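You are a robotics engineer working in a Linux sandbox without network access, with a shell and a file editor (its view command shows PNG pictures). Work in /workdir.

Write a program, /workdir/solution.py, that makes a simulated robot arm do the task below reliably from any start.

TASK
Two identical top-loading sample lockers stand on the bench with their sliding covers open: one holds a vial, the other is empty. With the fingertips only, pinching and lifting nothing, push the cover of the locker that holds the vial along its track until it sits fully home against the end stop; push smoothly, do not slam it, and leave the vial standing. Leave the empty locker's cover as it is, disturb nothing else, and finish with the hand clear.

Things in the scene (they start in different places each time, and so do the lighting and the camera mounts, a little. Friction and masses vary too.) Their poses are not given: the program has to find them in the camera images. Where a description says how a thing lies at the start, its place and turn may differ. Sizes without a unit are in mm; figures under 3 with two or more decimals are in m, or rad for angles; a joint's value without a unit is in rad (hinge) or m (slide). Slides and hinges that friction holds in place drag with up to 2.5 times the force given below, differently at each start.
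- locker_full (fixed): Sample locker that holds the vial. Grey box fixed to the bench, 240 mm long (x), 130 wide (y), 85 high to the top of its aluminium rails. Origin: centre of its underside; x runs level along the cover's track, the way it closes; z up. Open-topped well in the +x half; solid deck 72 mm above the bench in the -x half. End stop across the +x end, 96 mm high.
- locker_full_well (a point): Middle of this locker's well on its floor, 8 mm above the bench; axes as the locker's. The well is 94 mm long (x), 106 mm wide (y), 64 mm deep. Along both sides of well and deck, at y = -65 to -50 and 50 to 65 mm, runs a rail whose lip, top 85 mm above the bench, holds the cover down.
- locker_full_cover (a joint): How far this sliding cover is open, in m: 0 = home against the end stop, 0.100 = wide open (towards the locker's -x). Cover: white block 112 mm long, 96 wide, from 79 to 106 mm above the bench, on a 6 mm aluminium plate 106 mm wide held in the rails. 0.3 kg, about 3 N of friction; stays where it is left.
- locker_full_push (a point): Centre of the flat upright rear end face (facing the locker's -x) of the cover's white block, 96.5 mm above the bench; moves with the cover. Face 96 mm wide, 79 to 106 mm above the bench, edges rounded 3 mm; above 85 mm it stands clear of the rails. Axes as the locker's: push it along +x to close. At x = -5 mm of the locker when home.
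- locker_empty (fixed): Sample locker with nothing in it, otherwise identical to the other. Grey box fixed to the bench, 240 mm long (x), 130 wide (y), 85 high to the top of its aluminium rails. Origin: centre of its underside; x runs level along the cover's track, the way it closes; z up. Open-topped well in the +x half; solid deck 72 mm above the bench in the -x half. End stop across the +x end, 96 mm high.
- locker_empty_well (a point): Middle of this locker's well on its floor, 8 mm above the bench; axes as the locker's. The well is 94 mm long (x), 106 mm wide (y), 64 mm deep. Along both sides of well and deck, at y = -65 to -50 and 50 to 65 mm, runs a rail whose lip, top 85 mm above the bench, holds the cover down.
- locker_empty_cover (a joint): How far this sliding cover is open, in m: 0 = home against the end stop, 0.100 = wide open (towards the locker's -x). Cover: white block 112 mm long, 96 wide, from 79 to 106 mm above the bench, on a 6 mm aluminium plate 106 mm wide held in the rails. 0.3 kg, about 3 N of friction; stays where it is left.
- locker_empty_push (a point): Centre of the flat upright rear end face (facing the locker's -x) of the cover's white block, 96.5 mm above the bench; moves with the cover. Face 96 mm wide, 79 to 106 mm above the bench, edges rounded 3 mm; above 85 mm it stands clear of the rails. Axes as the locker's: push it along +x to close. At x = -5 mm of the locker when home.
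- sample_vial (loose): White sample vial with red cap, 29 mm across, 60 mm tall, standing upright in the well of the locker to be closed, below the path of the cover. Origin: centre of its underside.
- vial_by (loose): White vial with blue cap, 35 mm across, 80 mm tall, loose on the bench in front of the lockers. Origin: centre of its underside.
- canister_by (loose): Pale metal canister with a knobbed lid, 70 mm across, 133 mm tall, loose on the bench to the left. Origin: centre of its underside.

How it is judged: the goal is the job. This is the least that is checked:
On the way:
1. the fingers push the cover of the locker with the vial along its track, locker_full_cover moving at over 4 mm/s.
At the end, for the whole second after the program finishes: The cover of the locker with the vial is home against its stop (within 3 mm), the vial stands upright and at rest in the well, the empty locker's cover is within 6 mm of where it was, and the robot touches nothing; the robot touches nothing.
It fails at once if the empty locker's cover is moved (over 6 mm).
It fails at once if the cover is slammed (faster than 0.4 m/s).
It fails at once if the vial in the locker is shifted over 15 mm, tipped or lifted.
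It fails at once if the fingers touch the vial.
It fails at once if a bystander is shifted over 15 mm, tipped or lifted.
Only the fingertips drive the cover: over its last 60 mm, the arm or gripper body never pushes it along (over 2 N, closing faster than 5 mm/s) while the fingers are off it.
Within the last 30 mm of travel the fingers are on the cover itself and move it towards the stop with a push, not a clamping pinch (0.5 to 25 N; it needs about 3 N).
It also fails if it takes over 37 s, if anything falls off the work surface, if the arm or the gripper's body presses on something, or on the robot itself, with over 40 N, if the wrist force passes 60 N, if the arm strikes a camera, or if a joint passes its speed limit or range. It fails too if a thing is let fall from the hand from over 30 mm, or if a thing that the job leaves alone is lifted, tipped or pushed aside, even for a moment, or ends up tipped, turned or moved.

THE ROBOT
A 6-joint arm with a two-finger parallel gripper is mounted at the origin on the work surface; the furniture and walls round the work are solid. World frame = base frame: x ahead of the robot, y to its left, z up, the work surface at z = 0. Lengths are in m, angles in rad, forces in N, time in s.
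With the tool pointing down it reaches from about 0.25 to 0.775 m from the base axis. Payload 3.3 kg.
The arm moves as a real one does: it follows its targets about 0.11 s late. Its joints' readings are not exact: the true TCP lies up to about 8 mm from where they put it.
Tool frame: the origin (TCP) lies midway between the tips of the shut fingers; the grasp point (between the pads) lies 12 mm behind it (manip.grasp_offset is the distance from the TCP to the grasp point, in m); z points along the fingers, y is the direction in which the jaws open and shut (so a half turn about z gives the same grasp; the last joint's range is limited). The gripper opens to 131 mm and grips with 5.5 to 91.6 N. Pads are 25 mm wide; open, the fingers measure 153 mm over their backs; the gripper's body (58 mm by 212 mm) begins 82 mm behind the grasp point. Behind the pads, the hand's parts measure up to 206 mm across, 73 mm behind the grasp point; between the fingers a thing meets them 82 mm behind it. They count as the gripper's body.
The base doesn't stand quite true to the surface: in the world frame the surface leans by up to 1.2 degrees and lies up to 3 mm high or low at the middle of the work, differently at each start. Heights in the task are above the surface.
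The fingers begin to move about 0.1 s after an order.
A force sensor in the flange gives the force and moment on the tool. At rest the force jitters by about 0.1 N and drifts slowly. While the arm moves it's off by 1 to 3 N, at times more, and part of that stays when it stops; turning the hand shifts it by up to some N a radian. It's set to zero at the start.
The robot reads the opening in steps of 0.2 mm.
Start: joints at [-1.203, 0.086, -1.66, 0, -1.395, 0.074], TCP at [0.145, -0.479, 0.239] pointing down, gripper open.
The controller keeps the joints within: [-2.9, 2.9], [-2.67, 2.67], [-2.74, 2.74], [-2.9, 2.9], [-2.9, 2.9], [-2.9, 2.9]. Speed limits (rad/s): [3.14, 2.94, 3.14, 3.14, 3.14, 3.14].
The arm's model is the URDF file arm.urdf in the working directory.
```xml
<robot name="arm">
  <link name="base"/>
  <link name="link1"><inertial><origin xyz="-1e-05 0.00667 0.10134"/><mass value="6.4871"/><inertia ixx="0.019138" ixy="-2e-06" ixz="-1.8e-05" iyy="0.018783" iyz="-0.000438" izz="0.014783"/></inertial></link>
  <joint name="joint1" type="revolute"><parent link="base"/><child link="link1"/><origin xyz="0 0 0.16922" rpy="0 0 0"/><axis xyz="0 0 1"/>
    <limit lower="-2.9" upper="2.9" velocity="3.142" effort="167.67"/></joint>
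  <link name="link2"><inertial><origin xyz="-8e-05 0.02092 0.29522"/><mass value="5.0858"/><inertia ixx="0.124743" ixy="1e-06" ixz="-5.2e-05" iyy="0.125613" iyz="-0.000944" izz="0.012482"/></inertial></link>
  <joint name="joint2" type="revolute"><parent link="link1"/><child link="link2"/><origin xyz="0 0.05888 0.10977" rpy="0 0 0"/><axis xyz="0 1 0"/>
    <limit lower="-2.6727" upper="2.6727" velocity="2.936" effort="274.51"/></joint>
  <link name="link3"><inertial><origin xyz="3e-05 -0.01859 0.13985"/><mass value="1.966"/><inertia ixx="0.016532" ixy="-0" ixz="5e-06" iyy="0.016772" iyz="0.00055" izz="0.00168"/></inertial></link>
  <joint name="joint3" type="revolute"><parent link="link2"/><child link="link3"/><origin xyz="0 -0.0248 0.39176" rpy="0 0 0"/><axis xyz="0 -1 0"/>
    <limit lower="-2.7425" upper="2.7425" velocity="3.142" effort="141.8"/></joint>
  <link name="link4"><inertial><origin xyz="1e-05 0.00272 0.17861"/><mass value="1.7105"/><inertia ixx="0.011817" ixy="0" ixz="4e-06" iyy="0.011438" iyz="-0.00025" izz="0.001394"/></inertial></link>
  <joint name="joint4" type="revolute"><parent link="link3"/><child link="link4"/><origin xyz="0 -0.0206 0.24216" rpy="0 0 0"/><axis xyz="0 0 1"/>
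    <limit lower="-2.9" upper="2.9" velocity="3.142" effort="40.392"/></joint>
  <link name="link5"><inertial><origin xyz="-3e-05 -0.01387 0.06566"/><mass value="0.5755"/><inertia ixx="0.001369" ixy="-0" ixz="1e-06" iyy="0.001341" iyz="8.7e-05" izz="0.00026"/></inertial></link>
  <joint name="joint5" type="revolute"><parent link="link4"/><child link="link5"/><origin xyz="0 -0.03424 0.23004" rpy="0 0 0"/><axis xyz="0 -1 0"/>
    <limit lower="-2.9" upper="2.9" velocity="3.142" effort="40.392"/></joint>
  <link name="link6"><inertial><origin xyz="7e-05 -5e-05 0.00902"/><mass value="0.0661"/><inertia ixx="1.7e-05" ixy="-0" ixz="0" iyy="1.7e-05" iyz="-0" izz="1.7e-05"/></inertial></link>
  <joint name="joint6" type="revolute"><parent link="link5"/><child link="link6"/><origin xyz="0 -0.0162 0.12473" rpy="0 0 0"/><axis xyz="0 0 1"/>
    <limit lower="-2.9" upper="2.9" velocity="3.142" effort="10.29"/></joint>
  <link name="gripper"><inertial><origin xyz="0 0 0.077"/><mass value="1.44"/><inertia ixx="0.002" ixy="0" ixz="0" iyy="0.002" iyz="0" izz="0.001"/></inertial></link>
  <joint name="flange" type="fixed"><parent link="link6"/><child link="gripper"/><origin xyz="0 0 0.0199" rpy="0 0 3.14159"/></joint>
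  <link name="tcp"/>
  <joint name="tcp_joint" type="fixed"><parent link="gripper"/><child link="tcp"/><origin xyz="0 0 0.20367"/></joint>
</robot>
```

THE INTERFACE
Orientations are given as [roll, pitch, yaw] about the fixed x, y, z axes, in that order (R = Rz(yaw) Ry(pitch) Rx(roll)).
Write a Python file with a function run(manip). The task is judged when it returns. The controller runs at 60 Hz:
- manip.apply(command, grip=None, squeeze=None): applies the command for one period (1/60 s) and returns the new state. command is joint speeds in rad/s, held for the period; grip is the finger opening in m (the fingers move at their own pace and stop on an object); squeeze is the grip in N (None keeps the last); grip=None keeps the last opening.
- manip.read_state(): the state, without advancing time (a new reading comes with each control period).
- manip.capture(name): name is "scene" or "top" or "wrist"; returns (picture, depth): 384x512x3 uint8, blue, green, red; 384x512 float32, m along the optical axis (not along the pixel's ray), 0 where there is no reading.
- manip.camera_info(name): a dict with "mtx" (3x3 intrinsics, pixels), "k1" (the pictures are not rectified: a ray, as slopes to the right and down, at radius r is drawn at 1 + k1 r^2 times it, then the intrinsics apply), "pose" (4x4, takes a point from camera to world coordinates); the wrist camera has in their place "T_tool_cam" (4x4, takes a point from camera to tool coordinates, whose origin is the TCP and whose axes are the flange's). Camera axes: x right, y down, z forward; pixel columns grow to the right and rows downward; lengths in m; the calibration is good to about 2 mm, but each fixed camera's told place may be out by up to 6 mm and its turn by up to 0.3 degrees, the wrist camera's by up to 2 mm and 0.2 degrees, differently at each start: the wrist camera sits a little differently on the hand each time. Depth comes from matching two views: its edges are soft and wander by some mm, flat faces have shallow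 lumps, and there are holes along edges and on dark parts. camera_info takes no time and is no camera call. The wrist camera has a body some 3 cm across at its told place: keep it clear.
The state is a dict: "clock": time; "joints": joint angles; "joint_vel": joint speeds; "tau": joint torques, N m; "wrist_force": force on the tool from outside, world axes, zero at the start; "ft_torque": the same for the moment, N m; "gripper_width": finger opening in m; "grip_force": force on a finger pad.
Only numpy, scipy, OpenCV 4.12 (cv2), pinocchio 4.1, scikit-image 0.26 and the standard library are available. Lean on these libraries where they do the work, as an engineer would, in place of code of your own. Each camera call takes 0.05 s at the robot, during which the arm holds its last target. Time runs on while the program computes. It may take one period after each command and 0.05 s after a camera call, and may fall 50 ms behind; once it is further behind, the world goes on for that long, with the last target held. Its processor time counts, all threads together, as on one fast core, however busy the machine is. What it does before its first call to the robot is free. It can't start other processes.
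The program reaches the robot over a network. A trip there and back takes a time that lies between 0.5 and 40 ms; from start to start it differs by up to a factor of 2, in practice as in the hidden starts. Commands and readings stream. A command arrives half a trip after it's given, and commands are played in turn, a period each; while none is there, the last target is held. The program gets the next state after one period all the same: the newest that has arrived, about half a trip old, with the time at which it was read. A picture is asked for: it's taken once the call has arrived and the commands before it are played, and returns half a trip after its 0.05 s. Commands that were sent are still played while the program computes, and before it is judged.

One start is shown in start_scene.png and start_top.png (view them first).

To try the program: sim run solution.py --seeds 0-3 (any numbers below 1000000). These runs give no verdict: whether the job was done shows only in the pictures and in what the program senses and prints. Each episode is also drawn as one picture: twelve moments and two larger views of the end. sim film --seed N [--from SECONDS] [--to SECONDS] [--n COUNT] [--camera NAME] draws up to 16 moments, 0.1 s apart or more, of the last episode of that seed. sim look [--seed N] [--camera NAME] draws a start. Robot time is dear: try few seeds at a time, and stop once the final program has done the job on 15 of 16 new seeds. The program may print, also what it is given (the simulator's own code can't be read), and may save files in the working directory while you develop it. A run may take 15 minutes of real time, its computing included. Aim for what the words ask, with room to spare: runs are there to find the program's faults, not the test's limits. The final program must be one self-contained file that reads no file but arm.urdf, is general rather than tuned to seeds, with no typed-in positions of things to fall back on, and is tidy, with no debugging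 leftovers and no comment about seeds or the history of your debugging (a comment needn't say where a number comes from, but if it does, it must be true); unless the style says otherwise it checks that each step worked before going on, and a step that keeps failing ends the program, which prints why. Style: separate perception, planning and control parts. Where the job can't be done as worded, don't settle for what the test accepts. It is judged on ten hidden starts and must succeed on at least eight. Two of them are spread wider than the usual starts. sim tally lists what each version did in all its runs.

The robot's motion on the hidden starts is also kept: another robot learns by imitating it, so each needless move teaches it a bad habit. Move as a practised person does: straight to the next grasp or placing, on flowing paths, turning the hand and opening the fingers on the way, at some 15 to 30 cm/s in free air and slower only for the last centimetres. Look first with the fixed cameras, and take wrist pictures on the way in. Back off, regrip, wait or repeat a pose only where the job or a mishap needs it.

View /workdir/start_scene.png

View /workdir/start_top.png

```bash
cd /workdir; ls -la; sim --help; cat arm.urdf | head -80; nproc
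```

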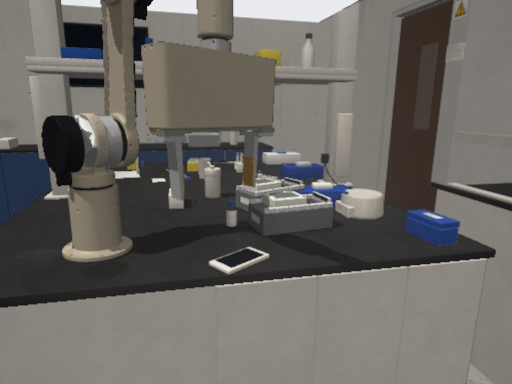

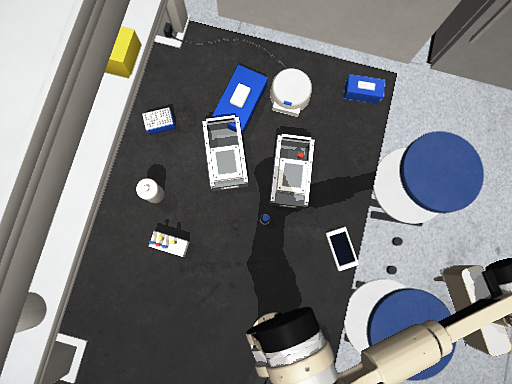

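```text
total 552
drwxr-xr-x  3 agent agent   4096 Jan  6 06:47 .
drwxr-xr-x 23 root  root    4096 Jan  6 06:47 ..
-rw-r--r--  1 agent agent   3051 Jan  1  1970 arm.urdf
drwxr-xr-x  2 agent agent   4096 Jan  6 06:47 pics
-rw-r--r--  1 agent agent 222812 Jan  1  1970 start_scene.png
-rw-r--r--  1 agent agent 319911 Jan  1  1970 start_top.png
usage: sim [-h] {run,look,film,tally} ...

positional arguments:
  {run,look,film,tally}

options:
  -h, --help            show this help message and exit
<robot name="arm">
  <link name="base"/>
  <link name="link1"><inertial><origin xyz="-1e-05 0.00667 0.10134"/><mass value="6.4871"/><inertia ixx="0.019138" ixy="-2e-06" ixz="-1.8e-05" iyy="0.018783" iyz="-0.000438" izz="0.014783"/></inertial></link>
  <joint name="joint1" type="revolute"><parent link="base"/><child link="link1"/><origin xyz="0 0 0.16922" rpy="0 0 0"/><axis xyz="0 0 1"/>
    <limit lower="-2.9" upper="2.9" velocity="3.142" effort="167.67"/></joint>
  <link name="link2"><inertial><origin xyz="-8e-05 0.02092 0.29522"/><mass value="5.0858"/><inertia ixx="0.124743" ixy="1e-06" ixz="-5.2e-05" iyy="0.125613" iyz="-0.000944" izz="0.012482"/></inertial></link>
  <joint name="joint2" type="revolute"><parent link="link1"/><child link="link2"/><origin xyz="0 0.05888 0.10977" rpy="0 0 0"/><axis xyz="0 1 0"/>
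    <limit lower="-2.6727" upper="2.6727" velocity="2.936" effort="274.51"/></joint>
  <link name="link3"><inertial><origin xyz="3e-05 -0.01859 0.13985"/><mass value="1.966"/><inertia ixx="0.016532" ixy="-0" ixz="5e-06" iyy="0.016772" iyz="0.00055" izz="0.00168"/></inertial></link>
  <joint name="joint3" type="revolute"><parent link="link2"/><child link="link3"/><origin xyz="0 -0.0248 0.39176" rpy="0 0 0"/><axis xyz="0 -1 0"/>
    <limit lower="-2.7425" upper="2.7425" velocity="3.142" effort="141.8"/></joint>
  <link name="link4"><inertial><origin xyz="1e-05 0.00272 0.17861"/><mass value="1.7105"/><inertia ixx="0.011817" ixy="0" ixz="4e-06" iyy="0.011438" iyz="-0.00025" izz="0.001394"/></inertial></link>
  <joint name="joint4" type="revolute"><parent link="link3"/><child link="link4"/><origin xyz="0 -0.0206 0.24216" rpy="0 0 0"/><axis xyz="0 0 1"/>
    <limit lower="-2.9" upper="2.9" velocity="3.142" effort="40.392"/></joint>
  <link name="link5"><inertial><origin xyz="-3e-05 -0.01387 0.06566"/><mass value="0.5755"/><inertia ixx="0.001369" ixy="-0" ixz="1e-06" iyy="0.001341" iyz="8.7e-05" izz="0.00026"/></inertial></link>
  <joint name="joint5" type="revolute"><parent link="link4"/><child link="link5"/><origin xyz="0 -0.03424 0.23004" rpy="0 0 0"/><axis xyz="0 -1 0"/>
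    <limit lower="-2.9" upper="2.9" velocity="3.142" effort="40.392"/></joint>
  <link name="link6"><inertial><origin xyz="7e-05 -5e-05 0.00902"/><mass value="0.0661"/><inertia ixx="1.7e-05" ixy="-0" ixz="0" iyy="1.7e-05" iyz="-0" izz="1.7e-05"/></inertial></link>
  <joint name="joint6" type="revolute"><parent link="link5"/><child link="link6"/><origin xyz="0 -0.0162 0.12473" rpy="0 0 0"/><axis xyz="0 0 1"/>
    <limit lower="-2.9" upper="2.9" velocity="3.142" effort="10.29"/></joint>
  <link name="gripper"><inertial><origin xyz="0 0 0.077"/><mass value="1.44"/><inertia ixx="0.002" ixy="0" ixz="0" iyy="0.002" iyz="0" izz="0.001"/></inertial></link>
  <joint name="flange" type="fixed"><parent link="link6"/><child link="gripper"/><origin xyz="0 0 0.0199" rpy="0 0 3.14159"/></joint>
  <link name="tcp"/>
  <joint name="tcp_joint" type="fixed"><parent link="gripper"/><child link="tcp"/><origin xyz="0 0 0.20367"/></joint>
</robot>4
```

```bash
cd /workdir; sim run --help; sim look --help; sim film --help; mkdir -p data; cat > probe.py <<'E'
import numpy as np, pickle, os, time
def run(manip):
    d={}
    for n in ("top","scene","wrist"):
        d[n]=(manip.capture(n),manip.camera_info(n))
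    d['state']=manip.read_state()
    k=len(os.listdir('data'))
    pickle.dump(d,open('data/p_%d.pkl'%int(abs(d['top'][1]['pose'][0][3])*1e7),'wb'))
    print(int(abs(d['top'][1]['pose'][0][3])*1e7)); print({n:d[n][1] for n in ("top","scene","wrist")}); print(d['state'])
E
sim run probe.py --seeds 0-5; ls data pics
```

```text
usage: sim run [-h] [--seeds SEEDS] [--film] program

positional arguments:
  program

options:
  -h, --help     show this help message and exit
  --seeds SEEDS
  --film
usage: sim look [-h] [--seed SEED] [--camera CAMERA]

options:
  -h, --help       show this help message and exit
  --seed SEED
  --camera CAMERA
usage: sim film [-h] [--seed SEED] [--from START] [--to STOP] [--n N]
                [--camera CAMERA]

options:
  -h, --help       show this help message and exit
  --seed SEED
  --from START
  --to STOP
  --n N
  --camera CAMERA
seed 0: ran (1.45 s)
  peaks (forces smoothed over 0.04 s; joint_speed as a share of its limit): {'wrist_N': 0.02, 'joint_speed': 0.0}
  printed:
    2964407
    {'top': {'mtx': array([[396.44993218,   0.        , 257.40087105],
           [  0.        , 396.44993218, 189.43723271],
           [  0.        ,   0.        ,   1.        ]]), 'k1': -0.03008420355816959, 'pose': array([[ 2.59502790e-03, -9.84694391e-01,  1.74270545e-01,
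             2.96440793e-01],
           [-9.99958003e-01, -1.02342143e-03,  9.10745745e-03,
             7.65758446e-02],
           [-8.78971005e-03, -1.74286860e-01, -9.84655692e-01,
             1.38201805e+00],
           [ 0.00000000e+00,  0.00000000e+00,  0.00000000e+00,
             1.00000000e+00]])}, 'scene': {'mtx': array([[364.18347294,   0.        , 253.95546237],
           [  0.        , 364.18347294, 192.95743354],
           [  0.        ,   0.        ,   1.        ]]), 'k1': 0.0030601718562972683, 'pose': array([[ 0.87039318, -0.14160286,  0.47155525, -0.08197838],
           [-0.49094923, -0.17722897,  0.85297054, -0.99756227],
           [-0.03720982, -0.97392942, -0.2237787 ,  0.36642621],
           [ 0.        ,  0.        ,  0.        ,  1.        ]])}, 'wrist': {'mtx': array([[273.33228736,   0.        , 256.08067976],
           [  0.        , 273.33228736, 186.99144647],
           [  0.        ,   0.        ,   1.        ]]), 'k1': 0.0060742839911399294, 'T_tool_cam': array([[ 5.35559333e-04, -9.70624405e-01, -2.40599206e-01,
             7.26413952e-02],
           [ 9.99999438e-01,  2.99760172e-04,  1.01664714e-03,
             1.77478521e-02],
           [-9.14660464e-04, -2.40599615e-01,  9.70624020e-01,
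            -1.81655735e-01],
           [ 0.00000000e+00,  0.00000000e+00,  0.00000000e+00,
             1.00000000e+00]])}}
    {'clock': 0.15, 'joints': array([-1.20299914e+00,  8.64890096e-02, -1.66079131e+00,  1.15487441e-04,
           -1.39520952e+00,  7.39968634e-02]), 'joint_vel': array([ 0.00018163, -0.00010383, -0.00121975,  0.00046884,  0.00244704,
           -0.00066893]), 'tau': array([-2.69868296e-01, -2.90015555e+01,  1.91879428e+01, -8.95331205e-01,
            4.84236569e-02,  9.99675444e-03]), 'wrist_force': array([-0.03637705,  0.12145473, -0.09770805]), 'ft_torque': array([ 0.00575984,  0.01471536, -0.00149542]), 'grip_force': 0.0, 'gripper_width': 0.131208}
seed 1: ran (1.45 s)
  peaks (forces smoothed over 0.04 s; joint_speed as a share of its limit): {'wrist_N': 0.02, 'joint_speed': 0.0}
  printed:
    3185308
    {'top': {'mtx': array([[396.44993218,   0.        , 257.40087105],
           [  0.        , 396.44993218, 189.43723271],
           [  0.        ,   0.        ,   1.        ]]), 'k1': -0.03008420355816959, 'pose': array([[-0.01902701, -0.99080026,  0.13398811,  0.31853084],
           [-0.99980506,  0.01814822, -0.00777706,  0.08277606],
           [ 0.00527387, -0.13410996, -0.99095242,  1.37796932],
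           [ 0.        ,  0.        ,  0.        ,  1.        ]])}, 'scene': {'mtx': array([[364.18347294,   0.        , 253.95546237],
           [  0.        , 364.18347294, 192.95743354],
           [  0.        ,   0.        ,   1.        ]]), 'k1': 0.0030601718562972683, 'pose': array([[ 0.86909758, -0.13617834,  0.47552586, -0.05958476],
           [-0.4943575 , -0.20660759,  0.84434825, -0.97461447],
           [-0.01673469, -0.9689008 , -0.24688294,  0.38869554],
           [ 0.        ,  0.        ,  0.        ,  1.        ]])}, 'wrist': {'mtx': array([[273.33228736,   0.        , 256.08067976],
           [  0.        , 273.33228736, 186.99144647],
           [  0.        ,   0.        ,   1.        ]]), 'k1': 0.0060742839911399294, 'T_tool_cam': array([[ 5.35559333e-04, -9.70624405e-01, -2.40599206e-01,
             7.26418026e-02],
           [ 9.99999438e-01,  2.99760172e-04,  1.01664714e-03,
             1.77438017e-02],
           [-9.14660464e-04, -2.40599615e-01,  9.70624020e-01,
            -1.81656440e-01],
           [ 0.00000000e+00,  0.00000000e+00,  0.00000000e+00,
             1.00000000e+00]])}}
    {'clock': 0.15, 'joints': array([-1.20300602e+00,  8.64915465e-02, -1.66079171e+00,  1.05955355e-04,
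           -1.39520147e+00,  7.40004760e-02]), 'joint_vel': array([ 3.49077375e-05,  7.70572961e-04, -2.05645900e-04,  4.52576700e-05,
           -1.82802443e-04,  8.70143290e-05]), 'tau': array([  0.39276129, -29.19176724,  19.07132163,  -0.87353372,
             0.07532075,  -0.05222482]), 'wrist_force': array([ 0.11362588, -0.01687893, -0.01673725]), 'ft_torque': array([4.94554718e-04, 6.05309777e-05, 4.19397731e-03]), 'grip_force': 0.0, 'gripper_width': 0.131208}
seed 2: ran (1.45 s)
  peaks (forces smoothed over 0.04 s; joint_speed as a share of its limit): {'wrist_N': 0.02, 'joint_speed': 0.0}
  printed:
    2770739
    {'top': {'mtx': array([[396.44993218,   0.        , 257.40087105],
           [  0.        , 396.44993218, 189.43723271],
           [  0.        ,   0.        ,   1.        ]]), 'k1': -0.03008420355816959, 'pose': array([[-0.02900791, -0.98438507,  0.17362195,  0.27707397],
           [-0.99934328,  0.03233365,  0.0163568 ,  0.05427881],
           [-0.02171522, -0.17303346, -0.98467653,  1.40197886],
           [ 0.        ,  0.        ,  0.        ,  1.        ]])}, 'scene': {'mtx': array([[364.18347294,   0.        , 253.95546237],
           [  0.        , 364.18347294, 192.95743354],
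           [  0.        ,   0.        ,   1.        ]]), 'k1': 0.0030601718562972683, 'pose': array([[ 8.71943142e-01, -1.11437830e-01,  4.76756508e-01,
            -8.80926130e-02],
           [-4.89606227e-01, -2.00346758e-01,  8.48614706e-01,
            -9.98922020e-01],
           [ 9.48839342e-04, -9.73366728e-01, -2.29251637e-01,
             3.66465982e-01],
           [ 0.00000000e+00,  0.00000000e+00,  0.00000000e+00,
             1.00000000e+00]])}, 'wrist': {'mtx': array([[273.33228736,   0.        , 256.08067976],
           [  0.        , 273.33228736, 186.99144647],
           [  0.        ,   0.        ,   1.        ]]), 'k1': 0.0060742839911399294, 'T_tool_cam': array([[ 5.35559333e-04, -9.70624405e-01, -2.40599206e-01,
             7.26391825e-02],
           [ 9.99999438e-01,  2.99760172e-04,  1.01664714e-03,
             1.77378841e-02],
           [-9.14660464e-04, -2.40599615e-01,  9.70624020e-01,
            -1.81656630e-01],
           [ 0.00000000e+00,  0.00000000e+00,  0.00000000e+00,
             1.00000000e+00]])}}
    {'clock': 0.15, 'joints': array([-1.20299410e+00,  8.64896453e-02, -1.66079424e+00,  1.17490192e-04,
           -1.39520638e+00,  7.39982523e-02]), 'joint_vel': array([-9.32859007e-05, -1.46413709e-03, -2.83166188e-04,  1.45869540e-03,
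           -5.81951532e-04,  2.93832379e-04]), 'tau': array([-2.15204439e-01, -2.89445524e+01,  1.91115330e+01, -1.08363687e+00,
            7.68216859e-03,  8.86440352e-02]), 'wrist_force': array([-0.09316906,  0.0211743 ,  0.05778297]), 'ft_torque': array([ 0.00505074, -0.00169223, -0.00112064]), 'grip_force': 0.0, 'gripper_width': 0.131208}
seed 3: ran (1.45 s)
  peaks (forces smoothed over 0.04 s; joint_speed as a share of its limit): {'wrist_N': 0.02, 'joint_speed': 0.0}
  printed:
    2695641
    {'top': {'mtx': array([[396.44993218,   0.        , 257.40087105],
           [  0.        , 396.44993218, 189.43723271],
           [  0.        ,   0.        ,   1.        ]]), 'k1': -0.03008420355816959, 'pose': array([[-0.01220866, -0.9841197 ,  0.17708578,  0.26956418],
           [-0.99986858,  0.01390405,  0.00833608,  0.06528548],
           [-0.01066591, -0.17696073, -0.98416012,  1.39146028],
           [ 0.        ,  0.        ,  0.        ,  1.        ]])}, 'scene': {'mtx': array([[364.18347294,   0.        , 253.95546237],
           [  0.        , 364.18347294, 192.95743354],
           [  0.        ,   0.        ,   1.        ]]), 'k1': 0.0030601718562972683, 'pose': array([[ 0.87991433, -0.07143029,  0.46973235, -0.08470674],
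           [-0.4734165 , -0.2157512 ,  0.85400716, -0.98421524],
           [ 0.04034334, -0.97383219, -0.22365885,  0.36800005],
           [ 0.        ,  0.        ,  0.        ,  1.        ]])}, 'wrist': {'mtx': array([[273.33228736,   0.        , 256.08067976],
           [  0.        , 273.33228736, 186.99144647],
           [  0.        ,   0.        ,   1.        ]]), 'k1': 0.0060742839911399294, 'T_tool_cam': array([[ 5.35559333e-04, -9.70624405e-01, -2.40599206e-01,
             7.26417014e-02],
           [ 9.99999438e-01,  2.99760172e-04,  1.01664714e-03,
             1.77449188e-02],
           [-9.14660464e-04, -2.40599615e-01,  9.70624020e-01,
            -1.81656248e-01],
           [ 0.00000000e+00,  0.00000000e+00,  0.00000000e+00,
             1.00000000e+00]])}}
    {'clock': 0.15, 'joints': array([-1.20298917e+00,  8.64942336e-02, -1.66079315e+00,  1.23467602e-04,
           -1.39520272e+00,  7.39997270e-02]), 'joint_vel': array([ 1.78266219e-05, -1.07050490e-03,  4.13097649e-05, -1.75284938e-04,
           -1.26563418e-03,  8.28124365e-05]), 'tau': array([-4.98437768e-01, -2.94338849e+01,  1.90758507e+01, -1.14090230e+00,
           -5.21032657e-02, -1.12960780e-02]), 'wrist_force': array([ 0.05054263, -0.06051246, -0.11589505]), 'ft_torque': array([-0.00641949, -0.00171436, -0.00109355]), 'grip_force': 0.0, 'gripper_width': 0.131208}
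seed 4: ran (1.45 s)
  peaks (forces smoothed over 0.04 s; joint_speed as a share of its limit): {'wrist_N': 0.02, 'joint_speed': 0.0}
  printed:
    3140663
    {'top': {'mtx': array([[396.44993218,   0.        , 257.40087105],
           [  0.        , 396.44993218, 189.43723271],
           [  0.        ,   0.        ,   1.        ]]), 'k1': -0.03008420355816959, 'pose': array([[-0.03248143, -0.98579514,  0.16478134,  0.31406631],
           [-0.9994452 ,  0.03082103, -0.0126239 ,  0.08432204],
           [ 0.00736585, -0.16509996, -0.98624933,  1.37667207],
           [ 0.        ,  0.        ,  0.        ,  1.        ]])}, 'scene': {'mtx': array([[364.18347294,   0.        , 253.95546237],
           [  0.        , 364.18347294, 192.95743354],
           [  0.        ,   0.        ,   1.        ]]), 'k1': 0.0030601718562972683, 'pose': array([[ 0.87047434, -0.13768554,  0.47256439, -0.06593009],
           [-0.49218929, -0.23390464,  0.8384738 , -0.96979445],
           [-0.00491072, -0.96246107, -0.27137534,  0.41327487],
           [ 0.        ,  0.        ,  0.        ,  1.        ]])}, 'wrist': {'mtx': array([[273.33228736,   0.        , 256.08067976],
           [  0.        , 273.33228736, 186.99144647],
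           [  0.        ,   0.        ,   1.        ]]), 'k1': 0.0060742839911399294, 'T_tool_cam': array([[ 5.35559333e-04, -9.70624405e-01, -2.40599206e-01,
             7.26423462e-02],
           [ 9.99999438e-01,  2.99760172e-04,  1.01664714e-03,
             1.77440383e-02],
           [-9.14660464e-04, -2.40599615e-01,  9.70624020e-01,
            -1.81656550e-01],
           [ 0.00000000e+00,  0.00000000e+00,  0.00000000e+00,
             1.00000000e+00]])}}
    {'clock': 0.15, 'joints': array([-1.20301037e+00,  8.64936089e-02, -1.66079378e+00,  1.08706838e-04,
           -1.39520041e+00,  7.39997685e-02]), 'joint_vel': array([-8.74943126e-04, -3.75071110e-04,  4.70670208e-05,  2.50892022e-04,
            1.53847158e-04, -7.29485585e-04]), 'tau': array([  0.32683702, -29.31145846,  18.99547593,  -0.88504534,
             0.02990748,   0.07362162]), 'wrist_force': array([ 0.10881984, -0.03845487,  0.12325765]), 'ft_torque': array([ 0.00299957, -0.00046442,  0.00384452]), 'grip_force': 0.0, 'gripper_width': 0.131208}
seed 5: ran (1.45 s)
  peaks (forces smoothed over 0.04 s; joint_speed as a share of its limit): {'wrist_N': 0.04, 'joint_speed': 0.0}
  printed:
    2728705
    {'top': {'mtx': array([[396.44993218,   0.        , 257.40087105],
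           [  0.        , 396.44993218, 189.43723271],
           [  0.        ,   0.        ,   1.        ]]), 'k1': -0.03008420355816959, 'pose': array([[-0.01964388, -0.98320722,  0.18143229,  0.27287054],
           [-0.99967201,  0.02229748,  0.01259755,  0.05558556],
           [-0.01643149, -0.18112531, -0.98332275,  1.40039734],
           [ 0.        ,  0.        ,  0.        ,  1.        ]])}, 'scene': {'mtx': array([[364.18347294,   0.        , 253.95546237],
           [  0.        , 364.18347294, 192.95743354],
           [  0.        ,   0.        ,   1.        ]]), 'k1': 0.0030601718562972683, 'pose': array([[ 0.86397844, -0.1237452 ,  0.48808644, -0.07507171],
           [-0.50299331, -0.16740962,  0.84792202, -0.97206699],
           [-0.02321591, -0.97809056, -0.20688131,  0.35813168],
           [ 0.        ,  0.        ,  0.        ,  1.        ]])}, 'wrist': {'mtx': array([[273.33228736,   0.        , 256.08067976],
           [  0.        , 273.33228736, 186.99144647],
           [  0.        ,   0.        ,   1.        ]]), 'k1': 0.0060742839911399294, 'T_tool_cam': array([[ 5.35559333e-04, -9.70624405e-01, -2.40599206e-01,
             7.26390787e-02],
           [ 9.99999438e-01,  2.99760172e-04,  1.01664714e-03,
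             1.77404520e-02],
           [-9.14660464e-04, -2.40599615e-01,  9.70624020e-01,
            -1.81656215e-01],
           [ 0.00000000e+00,  0.00000000e+00,  0.00000000e+00,
             1.00000000e+00]])}}
    {'clock': 0.15, 'joints': array([-1.20299157e+00,  8.64889828e-02, -1.66079519e+00,  1.16822643e-04,
           -1.39520557e+00,  7.40012764e-02]), 'joint_vel': array([ 2.98764098e-04,  1.18289065e-03, -3.08277251e-04, -1.29035179e-06,
            6.83930277e-04, -1.17124971e-03]), 'tau': array([ -0.31256106, -28.70207962,  19.14324473,  -0.97447086,
            -0.0888905 ,   0.04985906]), 'wrist_force': array([-0.19434085, -0.19550598,  0.08447525]), 'ft_torque': array([ 0.00404961,  0.01077418, -0.0095787 ]), 'grip_force': 0.0, 'gripper_width': 0.131208}
6 run
data:
p_2695641.pkl
p_2728705.pkl
p_2770739.pkl
p_2964407.pkl
p_3140663.pkl
p_3185308.pkl

pics:
```

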